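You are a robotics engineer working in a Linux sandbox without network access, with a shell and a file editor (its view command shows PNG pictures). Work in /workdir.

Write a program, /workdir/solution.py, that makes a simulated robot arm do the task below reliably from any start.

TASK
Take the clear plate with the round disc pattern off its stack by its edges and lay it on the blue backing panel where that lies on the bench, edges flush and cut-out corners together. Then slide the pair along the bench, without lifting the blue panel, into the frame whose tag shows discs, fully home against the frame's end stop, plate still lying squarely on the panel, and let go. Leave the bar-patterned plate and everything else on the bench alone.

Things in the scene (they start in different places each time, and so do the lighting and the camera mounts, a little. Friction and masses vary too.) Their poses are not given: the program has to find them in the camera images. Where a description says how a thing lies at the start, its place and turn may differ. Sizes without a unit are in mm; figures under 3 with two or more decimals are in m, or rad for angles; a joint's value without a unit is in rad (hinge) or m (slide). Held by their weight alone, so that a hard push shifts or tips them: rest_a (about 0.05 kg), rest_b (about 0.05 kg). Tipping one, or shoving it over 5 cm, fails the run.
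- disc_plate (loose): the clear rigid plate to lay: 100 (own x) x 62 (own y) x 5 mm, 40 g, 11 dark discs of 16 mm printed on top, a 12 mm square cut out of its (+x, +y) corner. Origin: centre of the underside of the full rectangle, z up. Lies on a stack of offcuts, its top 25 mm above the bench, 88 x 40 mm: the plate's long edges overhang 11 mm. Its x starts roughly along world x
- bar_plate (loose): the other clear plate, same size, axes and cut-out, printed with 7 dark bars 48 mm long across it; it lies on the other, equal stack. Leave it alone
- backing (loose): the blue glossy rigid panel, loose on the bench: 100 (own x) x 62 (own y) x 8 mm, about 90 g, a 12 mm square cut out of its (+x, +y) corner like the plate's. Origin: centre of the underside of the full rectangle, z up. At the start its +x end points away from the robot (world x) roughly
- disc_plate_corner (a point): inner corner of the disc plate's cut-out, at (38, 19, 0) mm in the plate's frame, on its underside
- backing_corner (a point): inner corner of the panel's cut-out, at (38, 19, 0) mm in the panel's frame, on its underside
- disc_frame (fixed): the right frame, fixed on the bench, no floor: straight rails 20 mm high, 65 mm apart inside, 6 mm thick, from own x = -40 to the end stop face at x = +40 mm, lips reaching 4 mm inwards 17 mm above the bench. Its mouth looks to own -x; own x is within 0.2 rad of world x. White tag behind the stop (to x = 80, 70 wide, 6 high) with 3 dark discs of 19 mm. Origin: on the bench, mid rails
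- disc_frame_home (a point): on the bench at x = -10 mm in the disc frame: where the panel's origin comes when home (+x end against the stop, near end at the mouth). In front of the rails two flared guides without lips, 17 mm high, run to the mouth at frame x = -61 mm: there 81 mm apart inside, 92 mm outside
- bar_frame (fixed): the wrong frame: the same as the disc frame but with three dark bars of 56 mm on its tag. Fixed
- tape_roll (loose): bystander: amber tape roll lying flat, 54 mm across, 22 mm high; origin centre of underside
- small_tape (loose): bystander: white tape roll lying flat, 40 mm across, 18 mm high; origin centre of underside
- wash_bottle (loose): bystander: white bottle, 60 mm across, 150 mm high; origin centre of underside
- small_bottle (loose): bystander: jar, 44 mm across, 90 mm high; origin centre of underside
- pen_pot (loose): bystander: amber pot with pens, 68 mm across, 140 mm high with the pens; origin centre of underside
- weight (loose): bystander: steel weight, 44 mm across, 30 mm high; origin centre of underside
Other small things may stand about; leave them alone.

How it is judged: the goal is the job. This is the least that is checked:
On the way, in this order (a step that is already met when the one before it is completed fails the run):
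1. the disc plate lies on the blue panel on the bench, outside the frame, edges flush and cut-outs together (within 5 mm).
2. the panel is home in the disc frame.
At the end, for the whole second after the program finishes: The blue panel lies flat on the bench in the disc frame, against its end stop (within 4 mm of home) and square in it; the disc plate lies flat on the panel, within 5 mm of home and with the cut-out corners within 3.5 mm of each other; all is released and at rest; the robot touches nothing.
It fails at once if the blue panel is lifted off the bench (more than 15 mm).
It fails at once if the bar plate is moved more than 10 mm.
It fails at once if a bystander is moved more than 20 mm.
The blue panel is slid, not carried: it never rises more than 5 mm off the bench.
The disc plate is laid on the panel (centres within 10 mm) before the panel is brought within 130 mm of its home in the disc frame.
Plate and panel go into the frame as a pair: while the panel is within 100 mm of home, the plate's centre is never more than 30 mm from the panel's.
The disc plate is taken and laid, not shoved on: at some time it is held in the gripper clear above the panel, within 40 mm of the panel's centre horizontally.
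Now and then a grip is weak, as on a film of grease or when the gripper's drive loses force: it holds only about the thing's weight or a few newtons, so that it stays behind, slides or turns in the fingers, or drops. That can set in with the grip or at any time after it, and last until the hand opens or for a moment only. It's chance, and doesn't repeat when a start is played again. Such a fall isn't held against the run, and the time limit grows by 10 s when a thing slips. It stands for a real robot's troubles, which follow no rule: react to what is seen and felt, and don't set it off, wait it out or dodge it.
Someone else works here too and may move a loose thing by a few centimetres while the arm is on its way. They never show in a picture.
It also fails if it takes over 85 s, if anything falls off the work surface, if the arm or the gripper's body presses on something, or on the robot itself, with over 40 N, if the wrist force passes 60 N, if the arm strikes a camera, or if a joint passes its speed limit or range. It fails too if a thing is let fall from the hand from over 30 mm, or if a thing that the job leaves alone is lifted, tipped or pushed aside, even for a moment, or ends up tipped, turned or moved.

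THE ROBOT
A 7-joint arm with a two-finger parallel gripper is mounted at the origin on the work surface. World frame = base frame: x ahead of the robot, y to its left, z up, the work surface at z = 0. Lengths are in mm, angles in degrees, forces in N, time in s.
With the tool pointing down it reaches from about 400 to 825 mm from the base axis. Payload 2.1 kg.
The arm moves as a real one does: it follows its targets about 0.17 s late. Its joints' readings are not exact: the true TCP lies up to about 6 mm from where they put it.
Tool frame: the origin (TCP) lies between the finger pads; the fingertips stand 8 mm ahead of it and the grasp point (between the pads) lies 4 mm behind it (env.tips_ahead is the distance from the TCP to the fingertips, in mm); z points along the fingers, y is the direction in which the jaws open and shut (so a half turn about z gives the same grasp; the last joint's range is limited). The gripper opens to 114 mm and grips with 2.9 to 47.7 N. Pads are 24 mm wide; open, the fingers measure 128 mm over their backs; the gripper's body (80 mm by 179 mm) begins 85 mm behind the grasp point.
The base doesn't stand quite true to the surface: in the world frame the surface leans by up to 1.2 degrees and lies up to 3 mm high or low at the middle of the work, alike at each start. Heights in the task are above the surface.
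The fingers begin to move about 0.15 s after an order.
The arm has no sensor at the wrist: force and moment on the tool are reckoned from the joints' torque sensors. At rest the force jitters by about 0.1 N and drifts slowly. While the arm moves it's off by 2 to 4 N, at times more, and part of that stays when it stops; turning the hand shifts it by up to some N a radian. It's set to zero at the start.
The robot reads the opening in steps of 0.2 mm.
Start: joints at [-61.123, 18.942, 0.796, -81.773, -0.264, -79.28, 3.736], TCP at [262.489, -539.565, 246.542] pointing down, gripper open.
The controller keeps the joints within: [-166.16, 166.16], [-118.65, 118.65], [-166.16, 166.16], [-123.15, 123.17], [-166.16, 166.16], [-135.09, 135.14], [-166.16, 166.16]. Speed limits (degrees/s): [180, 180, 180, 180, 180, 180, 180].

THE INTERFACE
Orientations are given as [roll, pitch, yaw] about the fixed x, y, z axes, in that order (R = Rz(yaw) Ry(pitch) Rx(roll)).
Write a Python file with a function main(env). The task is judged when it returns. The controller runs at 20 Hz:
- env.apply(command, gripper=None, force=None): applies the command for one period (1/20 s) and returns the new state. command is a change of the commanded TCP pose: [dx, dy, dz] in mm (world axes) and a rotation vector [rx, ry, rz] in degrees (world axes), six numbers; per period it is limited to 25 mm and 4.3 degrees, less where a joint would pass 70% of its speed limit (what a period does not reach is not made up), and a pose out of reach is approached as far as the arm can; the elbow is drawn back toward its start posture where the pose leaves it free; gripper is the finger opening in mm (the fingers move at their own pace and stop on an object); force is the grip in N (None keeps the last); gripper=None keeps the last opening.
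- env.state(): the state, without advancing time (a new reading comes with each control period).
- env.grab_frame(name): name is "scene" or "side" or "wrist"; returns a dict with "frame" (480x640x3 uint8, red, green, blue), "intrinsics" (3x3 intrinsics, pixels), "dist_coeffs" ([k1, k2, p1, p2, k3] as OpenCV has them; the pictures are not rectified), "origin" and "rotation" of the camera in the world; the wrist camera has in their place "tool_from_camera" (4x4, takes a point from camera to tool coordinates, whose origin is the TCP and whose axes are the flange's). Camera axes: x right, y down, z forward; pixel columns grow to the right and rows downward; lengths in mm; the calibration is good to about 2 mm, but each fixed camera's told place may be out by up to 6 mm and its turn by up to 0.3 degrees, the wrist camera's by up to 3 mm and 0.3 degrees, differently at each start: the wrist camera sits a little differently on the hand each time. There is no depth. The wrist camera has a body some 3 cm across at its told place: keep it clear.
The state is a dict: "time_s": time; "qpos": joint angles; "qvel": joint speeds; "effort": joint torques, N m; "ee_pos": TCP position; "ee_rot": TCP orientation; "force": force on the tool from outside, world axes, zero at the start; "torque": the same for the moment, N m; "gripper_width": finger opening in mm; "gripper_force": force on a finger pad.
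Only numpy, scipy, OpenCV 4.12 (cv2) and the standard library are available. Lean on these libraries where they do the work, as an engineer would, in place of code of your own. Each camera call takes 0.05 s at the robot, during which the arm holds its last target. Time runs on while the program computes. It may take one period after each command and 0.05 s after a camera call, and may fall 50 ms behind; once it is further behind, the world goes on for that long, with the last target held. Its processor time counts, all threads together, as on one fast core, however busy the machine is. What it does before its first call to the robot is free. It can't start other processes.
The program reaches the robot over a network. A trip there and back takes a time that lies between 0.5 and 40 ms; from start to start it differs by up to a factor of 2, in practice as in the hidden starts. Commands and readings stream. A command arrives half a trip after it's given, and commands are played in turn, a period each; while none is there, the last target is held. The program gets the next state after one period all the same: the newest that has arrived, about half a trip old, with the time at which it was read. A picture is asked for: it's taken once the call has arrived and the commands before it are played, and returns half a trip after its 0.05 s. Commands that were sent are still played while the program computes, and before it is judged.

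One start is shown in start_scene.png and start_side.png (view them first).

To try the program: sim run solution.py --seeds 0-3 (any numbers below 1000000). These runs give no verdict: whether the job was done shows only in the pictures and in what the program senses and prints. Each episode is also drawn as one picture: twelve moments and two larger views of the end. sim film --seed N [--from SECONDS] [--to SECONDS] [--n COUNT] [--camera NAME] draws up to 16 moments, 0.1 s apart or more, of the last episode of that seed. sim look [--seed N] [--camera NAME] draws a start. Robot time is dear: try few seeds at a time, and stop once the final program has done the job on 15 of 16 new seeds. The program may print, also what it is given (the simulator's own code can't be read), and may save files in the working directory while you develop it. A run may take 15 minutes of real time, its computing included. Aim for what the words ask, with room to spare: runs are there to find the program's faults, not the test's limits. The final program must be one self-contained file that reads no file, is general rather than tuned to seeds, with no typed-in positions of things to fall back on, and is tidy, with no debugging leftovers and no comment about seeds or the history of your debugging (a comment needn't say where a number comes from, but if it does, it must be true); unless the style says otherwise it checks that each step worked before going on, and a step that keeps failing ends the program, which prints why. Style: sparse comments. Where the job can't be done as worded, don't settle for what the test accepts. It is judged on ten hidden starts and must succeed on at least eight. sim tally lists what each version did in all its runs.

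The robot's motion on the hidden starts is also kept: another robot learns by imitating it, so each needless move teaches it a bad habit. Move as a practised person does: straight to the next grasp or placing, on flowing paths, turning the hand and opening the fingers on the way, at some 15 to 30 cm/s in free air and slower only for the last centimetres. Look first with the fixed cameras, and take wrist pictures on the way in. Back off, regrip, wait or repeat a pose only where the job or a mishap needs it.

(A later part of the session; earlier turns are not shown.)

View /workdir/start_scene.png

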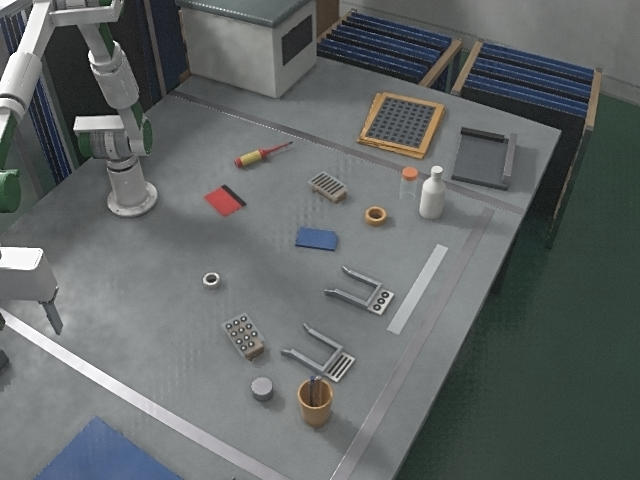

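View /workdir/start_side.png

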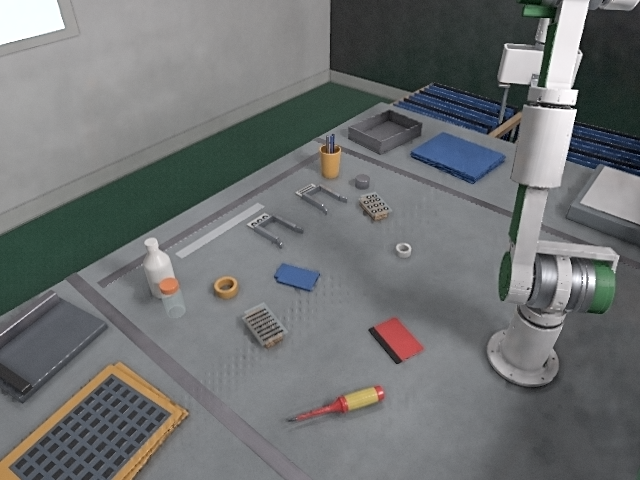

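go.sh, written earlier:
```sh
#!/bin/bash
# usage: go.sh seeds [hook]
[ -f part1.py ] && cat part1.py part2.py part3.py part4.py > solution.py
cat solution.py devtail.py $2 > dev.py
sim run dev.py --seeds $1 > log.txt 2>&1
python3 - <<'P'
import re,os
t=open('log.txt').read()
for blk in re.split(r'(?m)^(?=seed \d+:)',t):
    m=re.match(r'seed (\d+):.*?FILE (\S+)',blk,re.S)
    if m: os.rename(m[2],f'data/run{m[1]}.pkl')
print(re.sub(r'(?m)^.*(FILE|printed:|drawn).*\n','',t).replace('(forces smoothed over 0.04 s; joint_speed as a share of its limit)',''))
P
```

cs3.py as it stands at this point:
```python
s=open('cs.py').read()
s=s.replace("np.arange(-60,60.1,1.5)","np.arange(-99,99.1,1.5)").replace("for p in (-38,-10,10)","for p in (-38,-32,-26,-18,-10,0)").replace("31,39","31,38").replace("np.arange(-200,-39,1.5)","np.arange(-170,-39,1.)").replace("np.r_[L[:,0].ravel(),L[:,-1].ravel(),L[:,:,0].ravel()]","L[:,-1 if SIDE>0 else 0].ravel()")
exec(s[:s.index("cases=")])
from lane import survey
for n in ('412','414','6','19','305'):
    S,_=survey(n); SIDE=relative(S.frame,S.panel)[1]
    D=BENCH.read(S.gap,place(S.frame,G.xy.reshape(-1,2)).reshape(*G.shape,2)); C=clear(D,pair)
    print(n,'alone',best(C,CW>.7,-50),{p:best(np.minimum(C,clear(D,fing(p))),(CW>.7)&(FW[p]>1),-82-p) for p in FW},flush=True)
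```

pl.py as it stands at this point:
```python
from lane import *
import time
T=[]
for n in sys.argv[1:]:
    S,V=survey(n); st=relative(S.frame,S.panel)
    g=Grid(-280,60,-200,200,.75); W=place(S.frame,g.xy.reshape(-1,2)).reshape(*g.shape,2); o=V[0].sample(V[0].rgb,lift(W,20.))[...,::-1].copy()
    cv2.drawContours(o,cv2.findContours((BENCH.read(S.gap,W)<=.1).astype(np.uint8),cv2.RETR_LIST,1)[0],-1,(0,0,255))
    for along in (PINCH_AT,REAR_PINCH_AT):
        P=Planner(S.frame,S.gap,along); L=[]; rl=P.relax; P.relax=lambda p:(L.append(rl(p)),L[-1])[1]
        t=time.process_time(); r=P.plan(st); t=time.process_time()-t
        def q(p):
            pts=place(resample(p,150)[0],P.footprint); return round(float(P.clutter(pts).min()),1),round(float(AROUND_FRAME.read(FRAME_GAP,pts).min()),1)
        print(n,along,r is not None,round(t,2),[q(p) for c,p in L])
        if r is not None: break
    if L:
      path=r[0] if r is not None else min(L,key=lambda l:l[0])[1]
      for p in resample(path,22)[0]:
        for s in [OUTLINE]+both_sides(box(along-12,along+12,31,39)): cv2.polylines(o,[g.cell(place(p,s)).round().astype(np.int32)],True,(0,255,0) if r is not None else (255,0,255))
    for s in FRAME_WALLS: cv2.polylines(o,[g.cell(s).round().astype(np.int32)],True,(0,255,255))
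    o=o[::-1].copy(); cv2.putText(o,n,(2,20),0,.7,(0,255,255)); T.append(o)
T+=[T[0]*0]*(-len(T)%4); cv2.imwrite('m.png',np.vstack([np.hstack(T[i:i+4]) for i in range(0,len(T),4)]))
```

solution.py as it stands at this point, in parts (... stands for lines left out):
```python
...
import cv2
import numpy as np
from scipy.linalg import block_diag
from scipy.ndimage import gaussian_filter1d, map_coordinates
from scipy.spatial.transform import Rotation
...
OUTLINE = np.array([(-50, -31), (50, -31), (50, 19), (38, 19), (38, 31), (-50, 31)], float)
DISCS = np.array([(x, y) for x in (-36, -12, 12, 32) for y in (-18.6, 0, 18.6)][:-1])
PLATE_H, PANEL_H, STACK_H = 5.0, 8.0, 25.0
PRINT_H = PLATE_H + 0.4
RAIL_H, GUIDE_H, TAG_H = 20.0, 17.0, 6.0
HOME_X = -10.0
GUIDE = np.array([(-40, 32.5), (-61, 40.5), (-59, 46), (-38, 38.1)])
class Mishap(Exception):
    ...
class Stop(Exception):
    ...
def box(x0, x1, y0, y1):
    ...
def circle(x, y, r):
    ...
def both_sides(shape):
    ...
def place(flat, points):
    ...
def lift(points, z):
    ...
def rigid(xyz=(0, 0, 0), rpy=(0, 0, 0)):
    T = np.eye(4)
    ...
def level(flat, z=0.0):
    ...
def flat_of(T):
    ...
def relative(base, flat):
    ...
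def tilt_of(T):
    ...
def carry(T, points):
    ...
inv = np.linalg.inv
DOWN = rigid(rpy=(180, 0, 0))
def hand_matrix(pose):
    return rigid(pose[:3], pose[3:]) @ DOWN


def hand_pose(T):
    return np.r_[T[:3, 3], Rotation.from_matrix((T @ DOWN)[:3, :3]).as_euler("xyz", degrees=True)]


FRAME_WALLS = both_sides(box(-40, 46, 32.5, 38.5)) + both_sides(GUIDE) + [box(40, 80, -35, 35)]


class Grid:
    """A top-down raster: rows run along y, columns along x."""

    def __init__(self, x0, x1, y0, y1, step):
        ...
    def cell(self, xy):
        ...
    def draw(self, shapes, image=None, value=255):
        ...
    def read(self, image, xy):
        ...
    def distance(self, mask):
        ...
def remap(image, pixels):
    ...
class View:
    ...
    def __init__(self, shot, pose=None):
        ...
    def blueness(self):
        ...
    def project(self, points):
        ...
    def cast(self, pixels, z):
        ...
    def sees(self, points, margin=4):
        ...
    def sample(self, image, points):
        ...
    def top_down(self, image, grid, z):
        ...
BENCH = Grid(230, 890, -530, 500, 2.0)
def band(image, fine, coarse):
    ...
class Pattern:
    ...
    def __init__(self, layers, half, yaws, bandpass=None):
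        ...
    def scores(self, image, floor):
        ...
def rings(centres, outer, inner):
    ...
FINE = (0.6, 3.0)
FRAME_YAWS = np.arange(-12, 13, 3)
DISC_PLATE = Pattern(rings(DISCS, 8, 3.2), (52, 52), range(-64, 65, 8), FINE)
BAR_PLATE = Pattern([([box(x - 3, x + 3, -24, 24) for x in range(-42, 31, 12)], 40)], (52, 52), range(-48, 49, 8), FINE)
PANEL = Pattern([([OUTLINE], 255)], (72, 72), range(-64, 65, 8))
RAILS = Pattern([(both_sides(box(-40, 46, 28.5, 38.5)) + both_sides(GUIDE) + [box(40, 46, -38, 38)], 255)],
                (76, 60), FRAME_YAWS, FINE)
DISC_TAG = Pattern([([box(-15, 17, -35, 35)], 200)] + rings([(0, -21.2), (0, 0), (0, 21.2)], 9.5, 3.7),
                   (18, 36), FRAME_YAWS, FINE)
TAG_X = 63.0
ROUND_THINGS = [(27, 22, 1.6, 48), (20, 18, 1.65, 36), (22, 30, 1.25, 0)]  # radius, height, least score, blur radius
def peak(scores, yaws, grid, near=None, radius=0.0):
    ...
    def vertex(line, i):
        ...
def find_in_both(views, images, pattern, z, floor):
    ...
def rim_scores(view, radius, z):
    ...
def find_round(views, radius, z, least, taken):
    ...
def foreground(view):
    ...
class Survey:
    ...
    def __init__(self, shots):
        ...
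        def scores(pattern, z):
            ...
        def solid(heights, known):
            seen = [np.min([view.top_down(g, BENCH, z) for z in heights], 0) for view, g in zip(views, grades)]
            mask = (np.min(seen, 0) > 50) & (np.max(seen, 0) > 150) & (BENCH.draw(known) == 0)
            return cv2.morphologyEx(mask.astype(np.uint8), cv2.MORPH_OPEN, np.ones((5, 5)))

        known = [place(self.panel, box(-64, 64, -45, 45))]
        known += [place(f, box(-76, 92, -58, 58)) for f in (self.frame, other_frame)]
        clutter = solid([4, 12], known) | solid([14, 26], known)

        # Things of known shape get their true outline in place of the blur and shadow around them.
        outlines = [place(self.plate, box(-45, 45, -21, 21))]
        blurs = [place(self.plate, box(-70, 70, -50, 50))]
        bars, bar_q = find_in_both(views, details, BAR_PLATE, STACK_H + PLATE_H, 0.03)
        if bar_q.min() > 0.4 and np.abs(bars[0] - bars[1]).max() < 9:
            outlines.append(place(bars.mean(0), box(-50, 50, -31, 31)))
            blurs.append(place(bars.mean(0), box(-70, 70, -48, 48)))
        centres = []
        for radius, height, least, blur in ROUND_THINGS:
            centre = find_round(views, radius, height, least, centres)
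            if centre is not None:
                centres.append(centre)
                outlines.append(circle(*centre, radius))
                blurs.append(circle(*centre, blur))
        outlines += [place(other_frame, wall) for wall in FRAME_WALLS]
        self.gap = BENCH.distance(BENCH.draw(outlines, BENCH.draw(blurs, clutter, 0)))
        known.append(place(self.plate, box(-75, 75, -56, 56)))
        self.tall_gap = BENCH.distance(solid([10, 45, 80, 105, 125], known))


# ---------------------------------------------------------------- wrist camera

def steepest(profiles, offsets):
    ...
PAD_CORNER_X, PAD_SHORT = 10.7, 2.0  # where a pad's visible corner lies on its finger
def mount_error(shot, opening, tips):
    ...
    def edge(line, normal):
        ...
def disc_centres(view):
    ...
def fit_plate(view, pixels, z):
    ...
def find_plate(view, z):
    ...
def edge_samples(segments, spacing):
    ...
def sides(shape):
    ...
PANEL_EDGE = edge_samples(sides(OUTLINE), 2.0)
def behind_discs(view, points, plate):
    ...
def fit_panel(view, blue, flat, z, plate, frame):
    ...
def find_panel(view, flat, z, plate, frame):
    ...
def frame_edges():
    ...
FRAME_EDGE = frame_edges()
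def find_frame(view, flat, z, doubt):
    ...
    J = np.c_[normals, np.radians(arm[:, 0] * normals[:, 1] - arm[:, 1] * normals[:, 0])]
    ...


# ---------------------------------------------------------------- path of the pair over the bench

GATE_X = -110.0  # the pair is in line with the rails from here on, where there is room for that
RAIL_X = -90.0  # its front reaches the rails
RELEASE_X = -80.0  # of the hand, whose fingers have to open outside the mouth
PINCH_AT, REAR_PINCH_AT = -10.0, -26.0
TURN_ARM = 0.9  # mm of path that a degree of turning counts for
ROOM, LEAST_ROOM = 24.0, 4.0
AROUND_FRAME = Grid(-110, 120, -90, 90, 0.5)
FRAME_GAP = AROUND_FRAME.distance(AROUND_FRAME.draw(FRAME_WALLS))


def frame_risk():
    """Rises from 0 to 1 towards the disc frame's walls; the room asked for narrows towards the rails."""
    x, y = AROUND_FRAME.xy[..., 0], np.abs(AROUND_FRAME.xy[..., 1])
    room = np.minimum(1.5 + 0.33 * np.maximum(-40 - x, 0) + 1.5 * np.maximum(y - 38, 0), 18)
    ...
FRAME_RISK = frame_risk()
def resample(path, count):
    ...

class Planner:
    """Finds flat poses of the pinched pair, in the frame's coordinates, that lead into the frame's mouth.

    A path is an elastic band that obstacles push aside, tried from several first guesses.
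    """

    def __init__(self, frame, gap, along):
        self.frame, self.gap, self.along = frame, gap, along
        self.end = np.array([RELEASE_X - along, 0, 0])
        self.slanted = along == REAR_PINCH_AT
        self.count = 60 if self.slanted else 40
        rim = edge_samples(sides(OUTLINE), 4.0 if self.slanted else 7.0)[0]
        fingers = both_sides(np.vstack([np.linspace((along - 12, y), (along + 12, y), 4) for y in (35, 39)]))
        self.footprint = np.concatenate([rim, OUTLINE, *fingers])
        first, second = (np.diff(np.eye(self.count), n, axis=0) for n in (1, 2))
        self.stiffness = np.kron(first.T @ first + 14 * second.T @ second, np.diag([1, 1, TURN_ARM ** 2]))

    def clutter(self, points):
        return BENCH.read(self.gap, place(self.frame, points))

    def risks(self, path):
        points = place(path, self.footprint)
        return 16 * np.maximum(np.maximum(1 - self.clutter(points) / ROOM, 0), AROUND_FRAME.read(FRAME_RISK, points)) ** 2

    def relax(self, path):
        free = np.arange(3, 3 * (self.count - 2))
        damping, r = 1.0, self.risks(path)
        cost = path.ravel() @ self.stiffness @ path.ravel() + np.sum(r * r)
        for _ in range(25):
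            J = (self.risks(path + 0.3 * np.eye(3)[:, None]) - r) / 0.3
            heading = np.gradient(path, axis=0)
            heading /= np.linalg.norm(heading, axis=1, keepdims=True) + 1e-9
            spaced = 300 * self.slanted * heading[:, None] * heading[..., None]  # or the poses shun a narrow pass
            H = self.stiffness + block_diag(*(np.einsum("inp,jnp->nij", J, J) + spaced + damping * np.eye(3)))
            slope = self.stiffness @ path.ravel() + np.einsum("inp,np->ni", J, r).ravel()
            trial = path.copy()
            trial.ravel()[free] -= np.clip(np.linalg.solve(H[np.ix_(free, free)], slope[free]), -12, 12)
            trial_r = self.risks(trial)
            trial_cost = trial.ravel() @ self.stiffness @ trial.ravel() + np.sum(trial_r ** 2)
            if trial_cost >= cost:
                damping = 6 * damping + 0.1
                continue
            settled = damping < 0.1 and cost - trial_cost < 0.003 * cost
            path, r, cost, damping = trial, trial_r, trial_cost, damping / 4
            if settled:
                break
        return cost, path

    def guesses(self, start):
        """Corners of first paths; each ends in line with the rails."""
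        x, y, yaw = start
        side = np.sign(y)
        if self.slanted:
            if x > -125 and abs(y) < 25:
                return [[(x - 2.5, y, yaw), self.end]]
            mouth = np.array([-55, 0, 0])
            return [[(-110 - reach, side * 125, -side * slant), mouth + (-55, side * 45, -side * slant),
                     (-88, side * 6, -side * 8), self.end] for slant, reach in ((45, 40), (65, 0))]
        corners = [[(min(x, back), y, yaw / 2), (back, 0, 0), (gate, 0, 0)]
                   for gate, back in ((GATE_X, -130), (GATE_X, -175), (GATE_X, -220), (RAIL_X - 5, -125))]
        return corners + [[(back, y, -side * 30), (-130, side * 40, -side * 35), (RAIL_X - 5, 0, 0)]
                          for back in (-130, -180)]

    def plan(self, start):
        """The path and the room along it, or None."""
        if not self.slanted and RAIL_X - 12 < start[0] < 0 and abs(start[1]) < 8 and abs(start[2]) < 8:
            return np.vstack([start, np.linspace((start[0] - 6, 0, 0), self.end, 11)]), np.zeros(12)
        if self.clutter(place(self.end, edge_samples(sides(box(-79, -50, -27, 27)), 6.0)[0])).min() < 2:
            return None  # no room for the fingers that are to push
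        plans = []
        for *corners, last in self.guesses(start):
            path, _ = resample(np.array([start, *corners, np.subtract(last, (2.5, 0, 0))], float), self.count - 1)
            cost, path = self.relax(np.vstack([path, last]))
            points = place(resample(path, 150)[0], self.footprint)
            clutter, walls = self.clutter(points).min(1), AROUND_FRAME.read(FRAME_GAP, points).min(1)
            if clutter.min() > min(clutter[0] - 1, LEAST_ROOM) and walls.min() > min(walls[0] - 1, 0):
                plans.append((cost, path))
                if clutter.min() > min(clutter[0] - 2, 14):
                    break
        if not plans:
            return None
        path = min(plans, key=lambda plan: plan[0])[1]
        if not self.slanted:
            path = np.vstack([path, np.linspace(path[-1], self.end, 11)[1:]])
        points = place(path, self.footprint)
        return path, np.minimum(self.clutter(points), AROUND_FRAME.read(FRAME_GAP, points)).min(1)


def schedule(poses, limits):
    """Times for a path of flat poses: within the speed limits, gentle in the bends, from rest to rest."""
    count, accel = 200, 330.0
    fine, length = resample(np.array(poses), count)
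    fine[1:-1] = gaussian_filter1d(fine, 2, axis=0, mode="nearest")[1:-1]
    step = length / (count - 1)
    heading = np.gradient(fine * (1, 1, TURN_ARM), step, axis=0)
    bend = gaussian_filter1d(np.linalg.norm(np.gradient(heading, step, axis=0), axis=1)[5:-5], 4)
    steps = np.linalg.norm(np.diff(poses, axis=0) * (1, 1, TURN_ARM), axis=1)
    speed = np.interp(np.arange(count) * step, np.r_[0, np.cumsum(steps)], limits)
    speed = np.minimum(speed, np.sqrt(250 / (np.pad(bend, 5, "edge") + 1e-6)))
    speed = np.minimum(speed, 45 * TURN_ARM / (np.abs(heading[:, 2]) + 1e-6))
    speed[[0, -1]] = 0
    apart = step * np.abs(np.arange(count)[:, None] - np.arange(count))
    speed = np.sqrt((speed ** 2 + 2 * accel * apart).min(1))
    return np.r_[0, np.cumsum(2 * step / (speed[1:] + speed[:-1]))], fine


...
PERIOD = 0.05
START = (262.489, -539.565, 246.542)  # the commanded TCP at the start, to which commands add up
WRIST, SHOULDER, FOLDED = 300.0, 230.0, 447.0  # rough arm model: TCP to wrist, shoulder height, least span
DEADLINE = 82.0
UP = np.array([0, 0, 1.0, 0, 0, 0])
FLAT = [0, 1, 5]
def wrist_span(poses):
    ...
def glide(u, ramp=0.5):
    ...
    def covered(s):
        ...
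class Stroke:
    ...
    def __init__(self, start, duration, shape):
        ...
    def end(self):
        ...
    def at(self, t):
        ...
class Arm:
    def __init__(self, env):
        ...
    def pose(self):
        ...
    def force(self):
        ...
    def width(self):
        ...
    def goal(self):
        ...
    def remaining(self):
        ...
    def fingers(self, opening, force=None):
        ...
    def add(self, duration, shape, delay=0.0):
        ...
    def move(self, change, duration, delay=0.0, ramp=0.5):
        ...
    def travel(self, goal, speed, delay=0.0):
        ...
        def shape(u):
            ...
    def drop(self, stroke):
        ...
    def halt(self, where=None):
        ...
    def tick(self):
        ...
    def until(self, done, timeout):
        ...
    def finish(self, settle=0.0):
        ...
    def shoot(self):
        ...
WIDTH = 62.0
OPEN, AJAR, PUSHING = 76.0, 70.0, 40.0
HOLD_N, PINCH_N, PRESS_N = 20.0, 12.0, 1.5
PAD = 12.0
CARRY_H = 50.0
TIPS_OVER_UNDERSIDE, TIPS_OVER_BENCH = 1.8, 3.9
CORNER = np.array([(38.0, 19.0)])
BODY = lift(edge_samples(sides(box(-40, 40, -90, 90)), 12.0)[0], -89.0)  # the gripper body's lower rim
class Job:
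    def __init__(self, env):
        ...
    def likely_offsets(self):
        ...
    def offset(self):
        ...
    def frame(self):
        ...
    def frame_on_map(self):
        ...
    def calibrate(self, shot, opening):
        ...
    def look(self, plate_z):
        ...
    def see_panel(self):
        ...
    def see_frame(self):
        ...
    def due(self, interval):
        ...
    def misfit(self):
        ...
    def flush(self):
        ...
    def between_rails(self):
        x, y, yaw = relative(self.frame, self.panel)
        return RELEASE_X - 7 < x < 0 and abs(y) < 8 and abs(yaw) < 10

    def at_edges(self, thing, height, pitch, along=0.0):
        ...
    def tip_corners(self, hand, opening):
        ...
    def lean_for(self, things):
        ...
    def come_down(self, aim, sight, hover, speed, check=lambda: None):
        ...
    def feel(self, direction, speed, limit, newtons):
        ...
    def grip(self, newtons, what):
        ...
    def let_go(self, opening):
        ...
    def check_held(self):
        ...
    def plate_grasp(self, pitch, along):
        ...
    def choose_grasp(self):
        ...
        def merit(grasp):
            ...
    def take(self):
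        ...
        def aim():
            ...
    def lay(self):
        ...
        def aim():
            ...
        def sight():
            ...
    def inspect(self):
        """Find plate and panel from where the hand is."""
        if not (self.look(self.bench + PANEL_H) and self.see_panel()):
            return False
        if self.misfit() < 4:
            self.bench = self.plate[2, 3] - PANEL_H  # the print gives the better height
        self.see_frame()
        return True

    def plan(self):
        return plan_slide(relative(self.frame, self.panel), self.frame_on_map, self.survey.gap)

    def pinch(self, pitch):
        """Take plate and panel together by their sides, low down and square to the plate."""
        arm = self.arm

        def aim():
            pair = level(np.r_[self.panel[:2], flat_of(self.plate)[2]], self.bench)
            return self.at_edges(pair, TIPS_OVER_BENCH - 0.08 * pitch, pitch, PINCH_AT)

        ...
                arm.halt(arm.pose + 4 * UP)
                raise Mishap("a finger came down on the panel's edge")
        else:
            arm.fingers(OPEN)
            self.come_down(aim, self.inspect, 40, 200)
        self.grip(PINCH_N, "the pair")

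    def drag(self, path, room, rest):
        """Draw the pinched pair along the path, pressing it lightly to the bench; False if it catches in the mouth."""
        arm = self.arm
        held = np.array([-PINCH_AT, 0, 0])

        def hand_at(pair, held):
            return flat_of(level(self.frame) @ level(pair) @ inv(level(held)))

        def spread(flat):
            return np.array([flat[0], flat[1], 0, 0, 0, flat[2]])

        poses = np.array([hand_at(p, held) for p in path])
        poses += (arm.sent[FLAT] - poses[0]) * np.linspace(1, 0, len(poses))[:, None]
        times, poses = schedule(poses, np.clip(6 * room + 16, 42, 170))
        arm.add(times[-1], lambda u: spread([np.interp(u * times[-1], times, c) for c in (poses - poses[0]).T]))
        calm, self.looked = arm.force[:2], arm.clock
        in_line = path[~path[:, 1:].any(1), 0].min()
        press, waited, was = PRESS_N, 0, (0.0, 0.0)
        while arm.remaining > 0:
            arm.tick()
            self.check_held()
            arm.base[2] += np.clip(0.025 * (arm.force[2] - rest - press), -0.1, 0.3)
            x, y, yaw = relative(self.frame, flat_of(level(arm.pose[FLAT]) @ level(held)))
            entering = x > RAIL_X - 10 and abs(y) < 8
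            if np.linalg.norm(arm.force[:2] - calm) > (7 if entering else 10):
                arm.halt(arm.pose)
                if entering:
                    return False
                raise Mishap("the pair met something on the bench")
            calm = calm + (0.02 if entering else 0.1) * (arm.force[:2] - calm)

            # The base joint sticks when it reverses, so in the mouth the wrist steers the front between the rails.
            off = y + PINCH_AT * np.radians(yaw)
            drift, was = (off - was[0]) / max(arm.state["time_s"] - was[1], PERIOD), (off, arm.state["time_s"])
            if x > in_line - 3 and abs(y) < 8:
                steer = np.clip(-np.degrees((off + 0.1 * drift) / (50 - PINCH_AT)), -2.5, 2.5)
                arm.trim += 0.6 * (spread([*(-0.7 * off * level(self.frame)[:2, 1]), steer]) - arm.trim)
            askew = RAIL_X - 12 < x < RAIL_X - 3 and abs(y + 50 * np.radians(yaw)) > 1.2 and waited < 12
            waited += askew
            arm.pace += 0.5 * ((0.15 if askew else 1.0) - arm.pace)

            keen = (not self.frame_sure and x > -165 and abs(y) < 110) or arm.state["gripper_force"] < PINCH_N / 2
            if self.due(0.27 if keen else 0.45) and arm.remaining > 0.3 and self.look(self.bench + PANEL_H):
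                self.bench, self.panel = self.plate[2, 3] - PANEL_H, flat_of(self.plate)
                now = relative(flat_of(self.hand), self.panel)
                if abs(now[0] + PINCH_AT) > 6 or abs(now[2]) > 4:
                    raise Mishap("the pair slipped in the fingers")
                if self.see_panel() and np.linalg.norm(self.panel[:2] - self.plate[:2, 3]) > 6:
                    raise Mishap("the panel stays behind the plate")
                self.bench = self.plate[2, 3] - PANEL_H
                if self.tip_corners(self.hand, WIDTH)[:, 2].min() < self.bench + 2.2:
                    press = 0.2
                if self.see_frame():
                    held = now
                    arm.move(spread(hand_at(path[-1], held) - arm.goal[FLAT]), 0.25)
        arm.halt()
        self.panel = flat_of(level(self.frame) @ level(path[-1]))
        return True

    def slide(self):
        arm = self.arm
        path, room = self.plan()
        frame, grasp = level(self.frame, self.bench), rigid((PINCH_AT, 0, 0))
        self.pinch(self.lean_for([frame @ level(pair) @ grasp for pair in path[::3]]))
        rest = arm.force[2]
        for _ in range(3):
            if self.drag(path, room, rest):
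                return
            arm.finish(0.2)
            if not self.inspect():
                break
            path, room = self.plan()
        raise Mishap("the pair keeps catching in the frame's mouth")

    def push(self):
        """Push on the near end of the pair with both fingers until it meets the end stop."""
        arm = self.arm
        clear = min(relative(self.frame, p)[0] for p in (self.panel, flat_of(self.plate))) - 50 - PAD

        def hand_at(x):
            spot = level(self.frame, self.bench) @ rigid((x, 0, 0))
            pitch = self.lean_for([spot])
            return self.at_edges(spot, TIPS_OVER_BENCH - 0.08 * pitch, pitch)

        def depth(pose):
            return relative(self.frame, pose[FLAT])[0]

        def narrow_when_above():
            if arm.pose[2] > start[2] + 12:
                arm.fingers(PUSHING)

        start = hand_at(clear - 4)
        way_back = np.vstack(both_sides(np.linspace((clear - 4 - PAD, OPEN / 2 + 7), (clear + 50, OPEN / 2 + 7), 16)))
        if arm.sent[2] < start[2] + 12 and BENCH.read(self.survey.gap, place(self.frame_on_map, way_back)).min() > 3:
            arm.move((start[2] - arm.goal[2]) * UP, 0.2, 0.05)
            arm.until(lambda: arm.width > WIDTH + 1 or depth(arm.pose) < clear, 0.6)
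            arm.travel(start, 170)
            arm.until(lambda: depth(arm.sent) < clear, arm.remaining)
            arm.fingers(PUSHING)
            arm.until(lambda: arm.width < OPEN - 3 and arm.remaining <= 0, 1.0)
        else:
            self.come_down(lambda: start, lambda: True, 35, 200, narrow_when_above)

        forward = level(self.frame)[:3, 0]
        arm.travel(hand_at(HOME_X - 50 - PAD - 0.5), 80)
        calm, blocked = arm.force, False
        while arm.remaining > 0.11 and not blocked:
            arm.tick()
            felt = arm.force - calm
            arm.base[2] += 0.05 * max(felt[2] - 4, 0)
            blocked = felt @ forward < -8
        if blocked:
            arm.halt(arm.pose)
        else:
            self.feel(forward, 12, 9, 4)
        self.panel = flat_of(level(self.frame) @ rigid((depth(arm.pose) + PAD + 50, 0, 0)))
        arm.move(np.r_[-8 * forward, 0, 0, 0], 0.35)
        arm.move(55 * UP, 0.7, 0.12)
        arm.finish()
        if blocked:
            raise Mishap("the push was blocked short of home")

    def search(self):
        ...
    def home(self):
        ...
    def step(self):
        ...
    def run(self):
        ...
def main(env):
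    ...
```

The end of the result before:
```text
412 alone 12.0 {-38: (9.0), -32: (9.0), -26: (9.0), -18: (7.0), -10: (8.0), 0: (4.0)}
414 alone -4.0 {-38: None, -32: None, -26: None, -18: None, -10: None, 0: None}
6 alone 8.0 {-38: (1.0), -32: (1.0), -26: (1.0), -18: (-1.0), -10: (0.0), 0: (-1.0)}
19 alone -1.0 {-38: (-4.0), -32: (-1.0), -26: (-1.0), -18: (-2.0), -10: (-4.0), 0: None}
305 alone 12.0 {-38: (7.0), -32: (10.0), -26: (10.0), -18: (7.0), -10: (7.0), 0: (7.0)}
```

```bash
cd /workdir && cat > cs4.py <<'E'
s=open('cs3.py').read(); exec(s[:s.index("for n in")].replace("for p in (-38,-32,-26,-18,-10,0)\")","for p in (-26,)\")"))
from scipy.sparse import coo_matrix,csgraph
for n,m in (('412',7),('305',8)):
    S,_=survey(n); SIDE=relative(S.frame,S.panel)[1]
    D=BENCH.read(S.gap,place(S.frame,G.xy.reshape(-1,2)).reshape(*G.shape,2)); C=np.minimum(clear(D,pair),clear(D,fing(-26)))
    ok=(C>m)&(CW>.7)&(FW[-26]>1); L,_=ni.label(ok,np.ones((3,3,3))); g=(np.abs(A).argmin(),np.abs(Y).argmin(),np.abs(X+56).argmin()); ok=L==L[g]
    # wavefront
    d=np.full(ok.shape,9999,np.int16); d[g]=0; cur=d==0; k=0; e=-1 if SIDE>0 else 0
    while not cur[:,e].any():
        k+=1; cur=ni.maximum_filter(cur,3)&ok; d[cur&(d==9999)]=k
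    i=np.argwhere(cur[:,e])[0]; p=np.array([i[0],e%len(Y),i[1]]); P=[]
    while d[tuple(p)]>0:
        P.append((X[p[2]],Y[p[1]],A[p[0]],C[tuple(p)],CW[tuple(p)])); N=[q for q in p+np.argwhere(np.ones((3,3,3)))-1 if (q>=0).all() and (q<d.shape).all() and d[tuple(q)]<d[tuple(p)]]
        p=max(N,key=lambda q:min(C[tuple(q)]-m,CW[tuple(q)]))
    print(n);print(np.round(P[::12],1))
E
python3 cs4.py
```

```text
412
[[-149.   111.   -40.5   31.9   60.1]
 [-137.   102.   -22.5   39.5   42.5]
 [-125.    93.    -4.5   25.    21.9]
 [-113.    84.    13.5   10.    18.5]
 [-101.    75.    31.5   15.1   15.3]
 [ -93.    66.    49.5   15.     7.6]
 [ -90.    57.    67.5    7.6    1.6]
 [ -93.    48.    85.5    8.     1.6]
 [ -96.    39.    97.5   11.     3.7]
 [ -95.    30.    99.    11.8    4.1]
 [ -96.    21.    99.    13.9    6.5]
 [ -97.    12.    99.    13.3    6.2]
 [ -99.     3.    87.    12.4    4.7]
 [ -98.    -6.    69.    10.6    6.2]
 [ -89.   -12.8   51.    15.     8. ]
 [ -82.   -12.    33.    11.6    4.2]
 [ -76.    -7.5   15.    10.     2.1]
 [ -69.     0.     0.    23.     1.2]
 [ -57.     0.     0.    35.     1.2]]
305
[[-125.  -111.   -27.     8.3   55.8]
 [-113.  -102.    -9.     9.6   33.4]
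 [-101.   -93.     9.    15.    13.7]
 [ -98.   -84.    27.    17.2    1.8]
 [-108.   -75.    45.    12.5    4.9]
 [-112.   -66.    63.    10.5    2.7]
 [-104.   -57.    79.5   16.3    8.2]
 [-101.   -48.    85.5   16.5    8.2]
 [-100.   -39.    91.5   15.8    7.7]
 [ -95.   -30.    76.5   12.5    4.4]
 [ -87.   -21.    58.5    8.3    1.1]
 [ -80.   -12.    40.5   10.5    2.5]
 [ -84.    -9.8   22.5   14.4    5.9]
 [ -74.    -3.     4.5   22.1    1. ]
 [ -62.     0.     0.    34.9    1.2]]
```

```bash
cd /workdir && python3 - <<'E'
s=open('solution.py').read()
def rep(a,b):
    global s
    assert s.count(a)==1,a
    s=s.replace(a,b)
rep("PINCH_AT, REAR_PINCH_AT = -10.0, -26.0","PINCH_AT, REAR_PINCH_AT = -10.0, -32.0")
rep('''        outlines = [place(self.plate, box(-45, 45, -21, 21))]
''','''        outlines, overhangs = [place(self.plate, STACK)], []
''')
rep('''            outlines.append(place(bars.mean(0), box(-50, 50, -31, 31)))
''','''            outlines.append(place(bars.mean(0), STACK))
            overhangs.append(place(bars.mean(0), OUTLINE))
''')
rep('''        self.gap = BENCH.distance(BENCH.draw(outlines, BENCH.draw(blurs, clutter, 0)))
''','''        self.low_gap = BENCH.distance(BENCH.draw(outlines, BENCH.draw(blurs, clutter, 0)))
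        self.gap = BENCH.distance(BENCH.draw(overhangs, clutter))
''')
rep("FRAME_WALLS = ","STACK = box(-44, 44, -20, 20)\nFRAME_WALLS = ")
rep('''    def __init__(self, frame, gap, along):
        self.frame, self.gap, self.along = frame, gap, along
''','''    def __init__(self, survey, frame, along):
        self.survey, self.frame = survey, frame
''')
rep('''        rim = edge_samples(sides(OUTLINE), 4.0 if self.slanted else 7.0)[0]
        fingers = both_sides(np.vstack([np.linspace((along - 12, y), (along + 12, y), 4) for y in (35, 39)]))
        self.footprint = np.concatenate([rim, OUTLINE, *fingers])
''','''        self.rim = np.vstack([edge_samples(sides(OUTLINE), 4.0 if self.slanted else 7.0)[0], OUTLINE])
        self.fingers = np.array([(along + x, y) for x in (-12, -4, 4, 12) for y in (-38.5, -34, 34, 38.5)])
''')
a=s.index("    def clutter(self, points):"); b=s.index("    def relax(self, path):")
s=s[:a]+'''    def clutter(self, path):
        """Distances from the pair's rim, which can pass under the bar plate, and from the fingers to other things."""
        return np.concatenate([BENCH.read(gap, place(self.frame, place(path, points))) for gap, points in
                               ((self.survey.low_gap, self.rim), (self.survey.gap, self.fingers))], -1)

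    def walls(self, path, image=FRAME_GAP):
        return AROUND_FRAME.read(image, place(path, np.vstack([self.rim, self.fingers])))

    def risks(self, path):
        return 16 * np.maximum(np.maximum(1 - self.clutter(path) / ROOM, 0), self.walls(path, FRAME_RISK)) ** 2

'''+s[b:]
a=s.index("            mouth = np.array([-55, 0, 0])"); b=s.index("        corners = [[(min(x, back)")
s=s[:a]+'''            ways = [[(-150, 115, -40), (-110, 45, -40), (-88, 6, -10)],
                    [(-125, 115, -70), (-102, 45, -80), (-82, 12, -35)],
                    [(-125, 125, 30), (-97, 50, 90), (-98, 5, 90), (-84, -12, 40)]]  # the last goes in tail first
            back = [(min(x, -150), y, yaw)] if x > -100 else []
            return [[*back, *np.multiply(way, (1, side, side)), (-68, 0, 0), self.end] for way in ways]
'''+s[b:]
rep('''        if self.clutter(place(self.end, edge_samples(sides(box(-79, -50, -27, 27)), 6.0)[0])).min() < 2:
            return None  # no room for the fingers that are to push
''','''        pushing_fingers = place(self.end, edge_samples(sides(box(-79, -50, -27, 27)), 6.0)[0])
        if BENCH.read(self.survey.gap, place(self.frame, pushing_fingers)).min() < LEAST_ROOM:
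            return None
''')
rep('''            points = place(resample(path, 150)[0], self.footprint)
            clutter, walls = self.clutter(points).min(1), AROUND_FRAME.read(FRAME_GAP, points).min(1)
''','''            fine = resample(path, 150)[0]
            clutter, walls = self.clutter(fine).min(1), self.walls(fine).min(1)
''')
rep('''        points = place(path, self.footprint)
        return path, np.minimum(self.clutter(points), AROUND_FRAME.read(FRAME_GAP, points)).min(1)
''','''        return path, np.minimum(self.clutter(path), self.walls(path)).min(1)
''')
open('solution.py','w').write(s)
s=open('pl.py').read()
s=s.replace("Planner(S.frame,S.gap,along)","Planner(S,S.frame,along)").replace("pts=place(resample(p,150)[0],P.footprint)","pts=resample(p,150)[0]").replace("AROUND_FRAME.read(FRAME_GAP,pts)","P.walls(pts)")
open('pl.py','w').write(s)
E
python3 pl.py 305 6 412 414 200 41 19 208
```

View /workdir/m.png

```text
305 -10.0 False 0.0 []
305 -32.0 True 0.42 [(4.2, -2.7), (5.4, 0.9), (2.8, -2.7)]
6 -10.0 False 0.0 []
6 -32.0 False 0.74 [(-3.8, -2.6), (-2.3, -2.7), (1.7, -1.9)]
412 -10.0 False 0.0 []
412 -32.0 True 0.36 [(1.3, -2.6), (1.3, -2.7), (5.6, 0.9)]
414 -10.0 False 0.0 []
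414 -32.0 False 0.0 []
200 -10.0 False 0.0 []
200 -32.0 False 0.0 []
41 -10.0 False 0.0 []
41 -32.0 False 0.0 []
19 -10.0 False 0.0 []
19 -32.0 False 0.0 []
208 -10.0 False 0.0 []
208 -32.0 False 0.0 []
```

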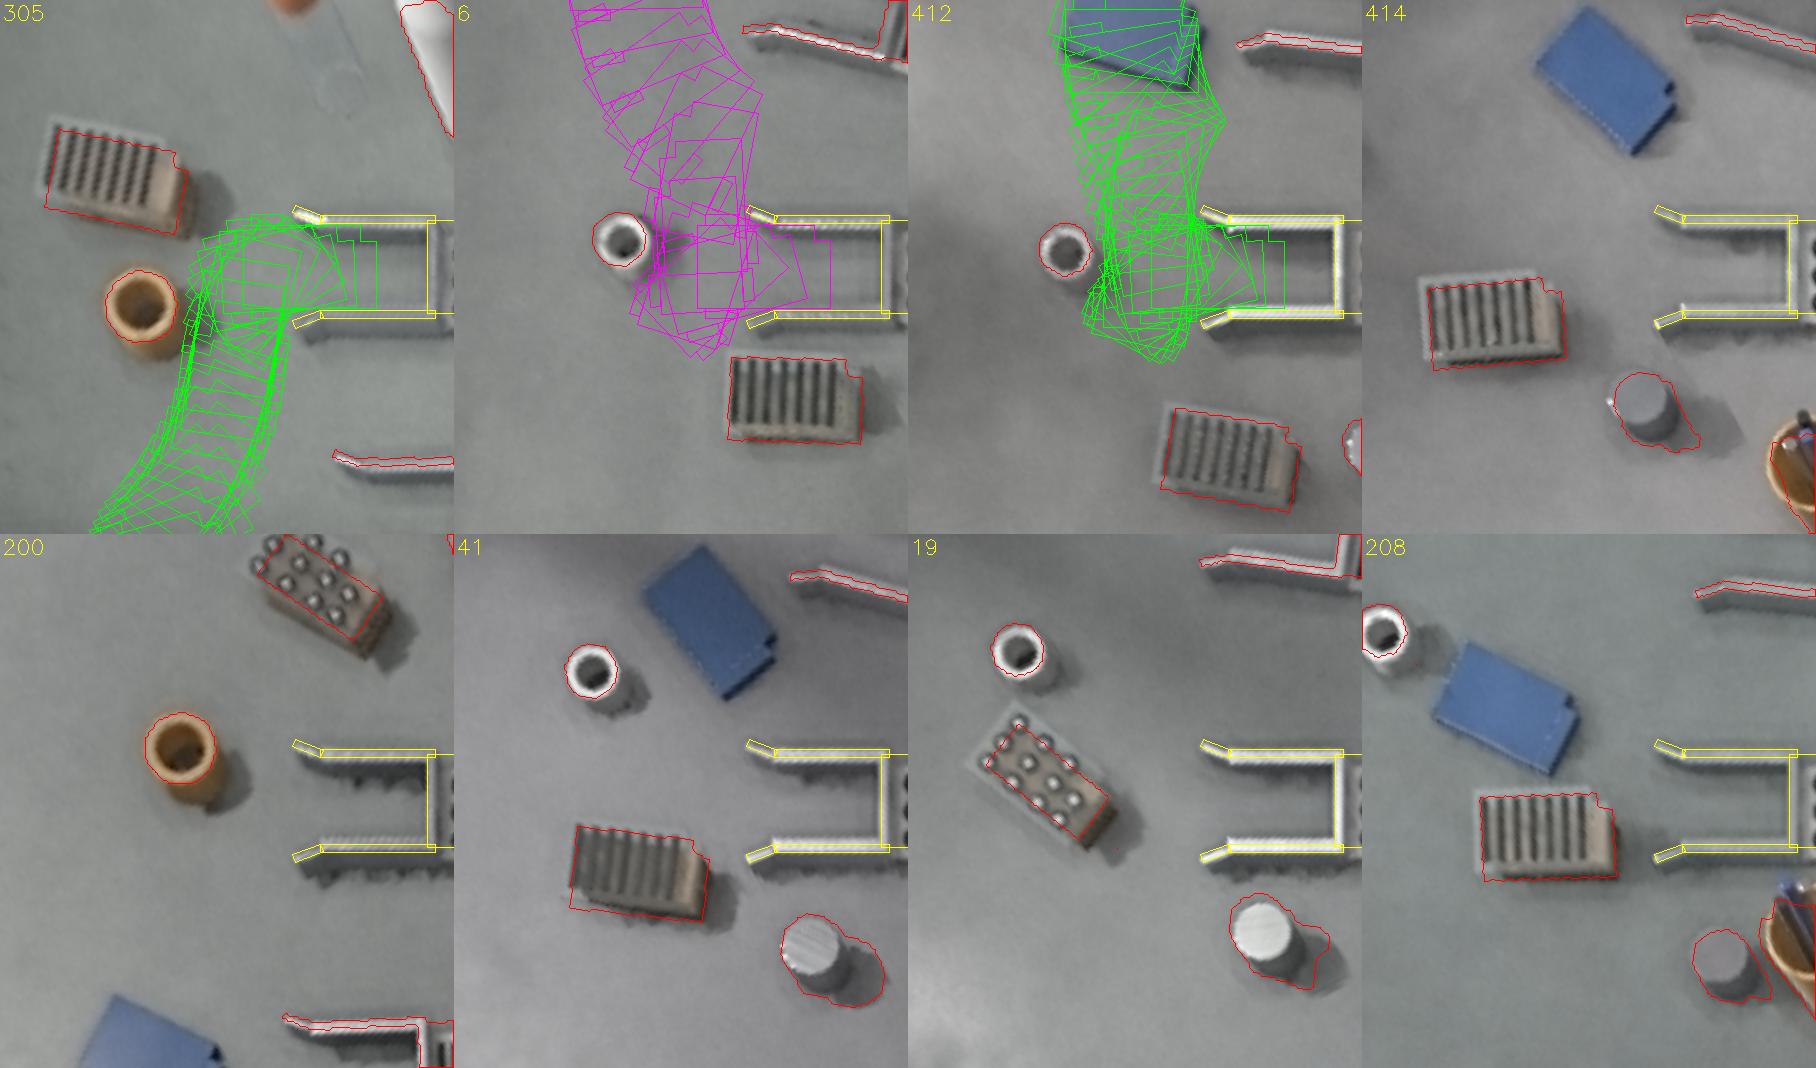

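```bash
cd /workdir && sed -i 's/PINCH_AT, REAR_PINCH_AT = -10.0, -32.0/PINCH_AT, REAR_PINCH_AT = -10.0, -37.0/' solution.py && cat >> pl.py <<'E'
for n in sys.argv[1:]:
    S,V=survey(n); P=Planner(S,S.frame,REAR_PINCH_AT); r=P.plan(relative(S.frame,S.panel))
    if r is not None:
        p=r[0]; print(n); print(np.c_[p,P.clutter(p).min(1),P.walls(p).min(1)][P.clutter(p).min(1)<30][::2].round(1))
E
python3 pl.py 305 6 412 414 200 41 19 208
```

```text
305 -10.0 False 0.0 []
305 -37.0 False 0.73 [(2.3, -2.6), (4.0, 0.9), (1.5, -2.5)]
6 -10.0 False 0.0 []
6 -37.0 False 0.72 [(-7.0, -2.7), (-4.5, -2.6), (-0.3, -2.4)]
412 -10.0 False 0.0 []
412 -37.0 True 0.55 [(-0.4, -2.2), (-0.4, -2.6), (5.3, 0.8)]
414 -10.0 False 0.0 []
414 -37.0 False 0.81 [(-1.2, 0.2), (-0.5, -2.9), (-5.3, -2.7)]
200 -10.0 False 0.0 []
200 -37.0 False 0.0 []
41 -10.0 False 0.0 []
41 -37.0 False 0.0 []
19 -10.0 False 0.0 []
19 -37.0 False 0.49 [(-6.2, -1.0), (-5.6, -2.9), (-1.3, -1.5)]
208 -10.0 False 0.0 []
208 -37.0 False 0.0 []
412
[[-112.9  165.    -1.2   29.    44.7]
 [-110.8  155.4    5.4   27.9   44. ]
 [-108.7  146.1   11.8   27.5   44. ]
 [-106.6  136.9   18.2   28.2   44. ]
 [-104.7  128.3   24.1   29.8   44. ]
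 [ -95.2   80.7   63.4   20.    11. ]
 [ -94.4   72.3   73.8    8.4    4.5]
 [ -95.4   64.9   84.3    5.6    3.5]
 [ -98.    55.1   94.7    8.9    4.9]
 [ -99.3   41.8  101.2   10.1    6.4]
 [ -98.7   28.5  101.1   14.3    8.5]
 [ -99.1   16.6   95.9   12.     9.5]
 [-101.7    6.1   89.     9.4    3.8]
 [-102.6   -4.3   81.4   10.5    3.5]
 [ -98.6  -11.3   69.5   17.6   11.3]
 [ -92.8  -13.9   57.4   15.6   10.2]
 [ -86.4  -13.4   45.4   13.9    6.3]
 [ -80.3  -11.2   34.2    7.9    3.1]
 [ -75.8   -8.9   22.7    7.2    2.7]
 [ -71.9   -5.9   11.    15.3    0.7]
 [ -65.6   -2.     3.7   25.3    1.1]]
```

```bash
cd /workdir && cat > cs5.py <<'E'
s=open('cs3.py').read(); exec(s[:s.index("for n in")])
for n in ('414','41','19'):
    S,_=survey(n); SIDE=relative(S.frame,S.panel)[1]; W=place(S.frame,G.xy.reshape(-1,2)).reshape(*G.shape,2)
    C=clear(BENCH.read(S.low_gap,W),pair); D=BENCH.read(S.gap,W)
    print(n,'alone',best(C,CW>.7,-50),{p:best(np.minimum(C,clear(D,fing(p))),(CW>.7)&(FW[p]>1),-82-p) for p in FW},flush=True)
E
python3 cs5.py | sed 's/np.float64//g'
```

```text
414 alone 0.0 {-38: (-4.0), -32: (-4.0), -26: (-1.0), -18: (-1.0), -10: (-1.0), 0: (-1.0)}
41 alone 8.0 {-38: None, -32: None, -26: None, -18: (-7.0), -10: (-4.0), 0: (-1.0)}
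19 alone 0.0 {-38: (-3.0), -32: (0.0), -26: (0.0), -18: (-1.0), -10: (-3.0), 0: (-7.0)}
```

```bash
cd /workdir && python3 - <<'E'
s=open('solution.py').read()
def rep(a,b):
    global s
    assert s.count(a)==1,a
    s=s.replace(a,b)
rep("PINCH_AT, REAR_PINCH_AT = -10.0, -37.0","PINCH_AT, REAR_PINCH_AT = -10.0, -28.0  # the second is for a slanted entry, past a thing in front of the mouth")
rep('"""The path and the room along it, or None."""','"""The path and the speed limits along it, or None."""')
rep("self.end, 11)]), np.zeros(12)","self.end, 11)]), np.full(12, ENTRY_SPEED)")
rep("ROOM, LEAST_ROOM = 24.0, 4.0\n","ROOM, LEAST_ROOM = 24.0, 4.0\nSLIDE_SPEED, ENTRY_SPEED = 170.0, 42.0\n")
rep('''        if not self.slanted:
            path = np.vstack([path, np.linspace(path[-1], self.end, 11)[1:]])
        return path, np.minimum(self.clutter(path), self.walls(path)).min(1)
''','''        room = np.minimum(self.clutter(path), self.walls(path)).min(1)
        if self.slanted:
            return path, np.clip(4 * room + 6, ENTRY_SPEED * 0.6, SLIDE_SPEED)
        entry = np.linspace(path[-1], self.end, 11)[1:]
        room = np.r_[room, np.clip(RAIL_X - 7 - entry[:, 0], 0, room[-1])]
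        return np.vstack([path, entry]), np.clip(6 * room + 16, ENTRY_SPEED, SLIDE_SPEED)
''')
rep("return RELEASE_X - 7 < x < 0 and","return RELEASE_X - PINCH_AT - 7 < x < 0 and")
rep('''    def plan(self):
        return plan_slide(relative(self.frame, self.panel), self.frame_on_map, self.survey.gap)

    def pinch(self, pitch):''','''    def plan(self, along):
        return Planner(self.survey, self.frame_on_map, along).plan(relative(self.frame, self.panel))

    def look_at_mouth(self):
        spot = level(self.frame, self.bench) @ rigid((RAIL_X, 0, 0))
        rise = self.arm.move((self.bench + 65 - self.arm.goal[2]) * UP, 0.7, 0.1)
        self.arm.travel(np.r_[spot[:2, 3], self.arm.goal[2], 0, self.lean_for([spot]), self.frame[2]], 250,
                        rise.duration / 2)
        self.arm.finish(0.25)
        self.inspect(mouth_only=True)

    def pinch(self, pitch, along):''')
rep('''        self.inspect(mouth_only=True)
''','''        self.look(self.bench + PANEL_H)
        if not self.see_frame():
            raise Mishap("the wrist camera does not show the frame's mouth")
''')
rep("TIPS_OVER_BENCH - 0.08 * pitch, pitch, PINCH_AT)","TIPS_OVER_BENCH - 0.08 * pitch, pitch, along)")
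rep("def drag(self, path, room, rest):","def drag(self, path, limits, along, rest):")
rep("held = np.array([-PINCH_AT, 0, 0])","held = np.array([-along, 0, 0])")
rep("schedule(poses, np.clip(6 * room + 16, 42, 170))","schedule(poses, limits)")
rep('''        in_line = path[~path[:, 1:].any(1), 0].min()
''','''        in_line = path[~path[:, 1:].any(1), 0].min()
        planned = resample(path[np.argmax(limits < 60):] if along == REAR_PINCH_AT else
                           np.array([(in_line - 4, 0, 0), path[-1]]), 300)[0]
''')
a=s.index("            off = y + PINCH_AT * np.radians(yaw)\n"); b=s.index("            waited += askew")
s=s[:a]+'''            nearest = np.linalg.norm(planned - (x, y, yaw - arm.trim[5]), axis=1).argmin()
            _, aside, turned = relative(planned[nearest], (x, y, yaw))
            off = aside + along * np.radians(turned)
            drift, was = (off - was[0]) / max(arm.state["time_s"] - was[1], PERIOD), (off, arm.state["time_s"])
            if nearest > 0 and abs(aside) < 8:
                steer = np.clip(-np.degrees((off + 0.1 * drift) / (50 - along)), -2.5, 2.5)
                across = (level(self.frame) @ level(planned[nearest]))[:2, 1]
                arm.trim += 0.6 * (spread([*(-0.7 * off * across), steer]) - arm.trim)
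            askew = RAIL_X - 12 < x < RAIL_X - 3 and abs(aside + 50 * np.radians(turned)) > 1.2 and waited < 12
'''+s[b:]
rep("if abs(now[0] + PINCH_AT) > 6","if abs(now[0] + along) > 6")
a=s.index("    def slide(self):"); b=s.index("    def push(self):")
s=s[:a]+'''    def slide(self):
        arm = self.arm
        along, plan = PINCH_AT, self.plan(PINCH_AT)
        if plan is None:
            if not self.frame_sure:
                self.look_at_mouth()
            along, plan = REAR_PINCH_AT, self.plan(REAR_PINCH_AT)
        if plan is None:
            raise Stop("there is no free way to slide the pair into the frame")
        frame, grasp = level(self.frame, self.bench), rigid((along, 0, 0))
        self.pinch(self.lean_for([frame @ level(pair) @ grasp for pair in plan[0][::3]]), along)
        rest = arm.force[2]
        for _ in range(3):
            if self.drag(*plan, along, rest):
                return
            arm.finish(0.2)
            plan = self.plan(along) if self.inspect() else None
            if plan is None:
                break
        raise Mishap("the pair keeps catching in the frame's mouth")

'''+s[b:]
open('solution.py','w').write(s)
E
awk 'length>120' solution.py; python3 pl.py 305 412 | grep -v '^ *\['; ./go.sh 305,412; sim tally | tail -1
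```

```text
305 -10.0 False 0.0 []
305 -28.0 True 0.34 [(5.0, -2.5), (6.2, 1.0), (3.9, -2.7)]
412 -10.0 False 0.0 []
412 -28.0 True 0.68 [(1.0, -2.3), (1.2, -2.6), (5.5, 0.8)]
305
412
seed 305: ran (25.12 s, 0.97 s of it while the program computed)
  peaks : {'wrist_N': 10.04, 'joint_speed': 0.54}; upsets: ['backing was moved 32 mm at 2.5 s']
    done: the pair is home in the disc frame
    END t=23.7 panel [-9.3  0.9  0.5] plate [-9.6  0.7 -0.2] offs [array([-0.1, -5.1, -0. ]), array([-10.9,  24.2,  -0. ])] mount [-1.3 -0.6 -1.2]
    tall room 81.0 push ['sp (0, 0) ']
seed 412: ran (29.27 s, 0.65 s of it while the program computed)
  peaks : {'wrist_N': 9.06, 'joint_speed': 0.38}
    17.3 s: the pair slipped in the fingers
    stopped: there is no free way to slide the pair into the frame
    END t=27.8 panel [-96.3  23.9 -80. ] plate [-100.6   47.1  100. ] offs [array([ 1.7, -4.6, -0. ]), array([-0.2, -3.7, -0. ])] mount [-2.1  1.4  1.6]
    tall room 187.0 pinch ['sp (8, 0) ', 'sp (0, 0) ']
2 run

The program as it stands hasn't run.
```

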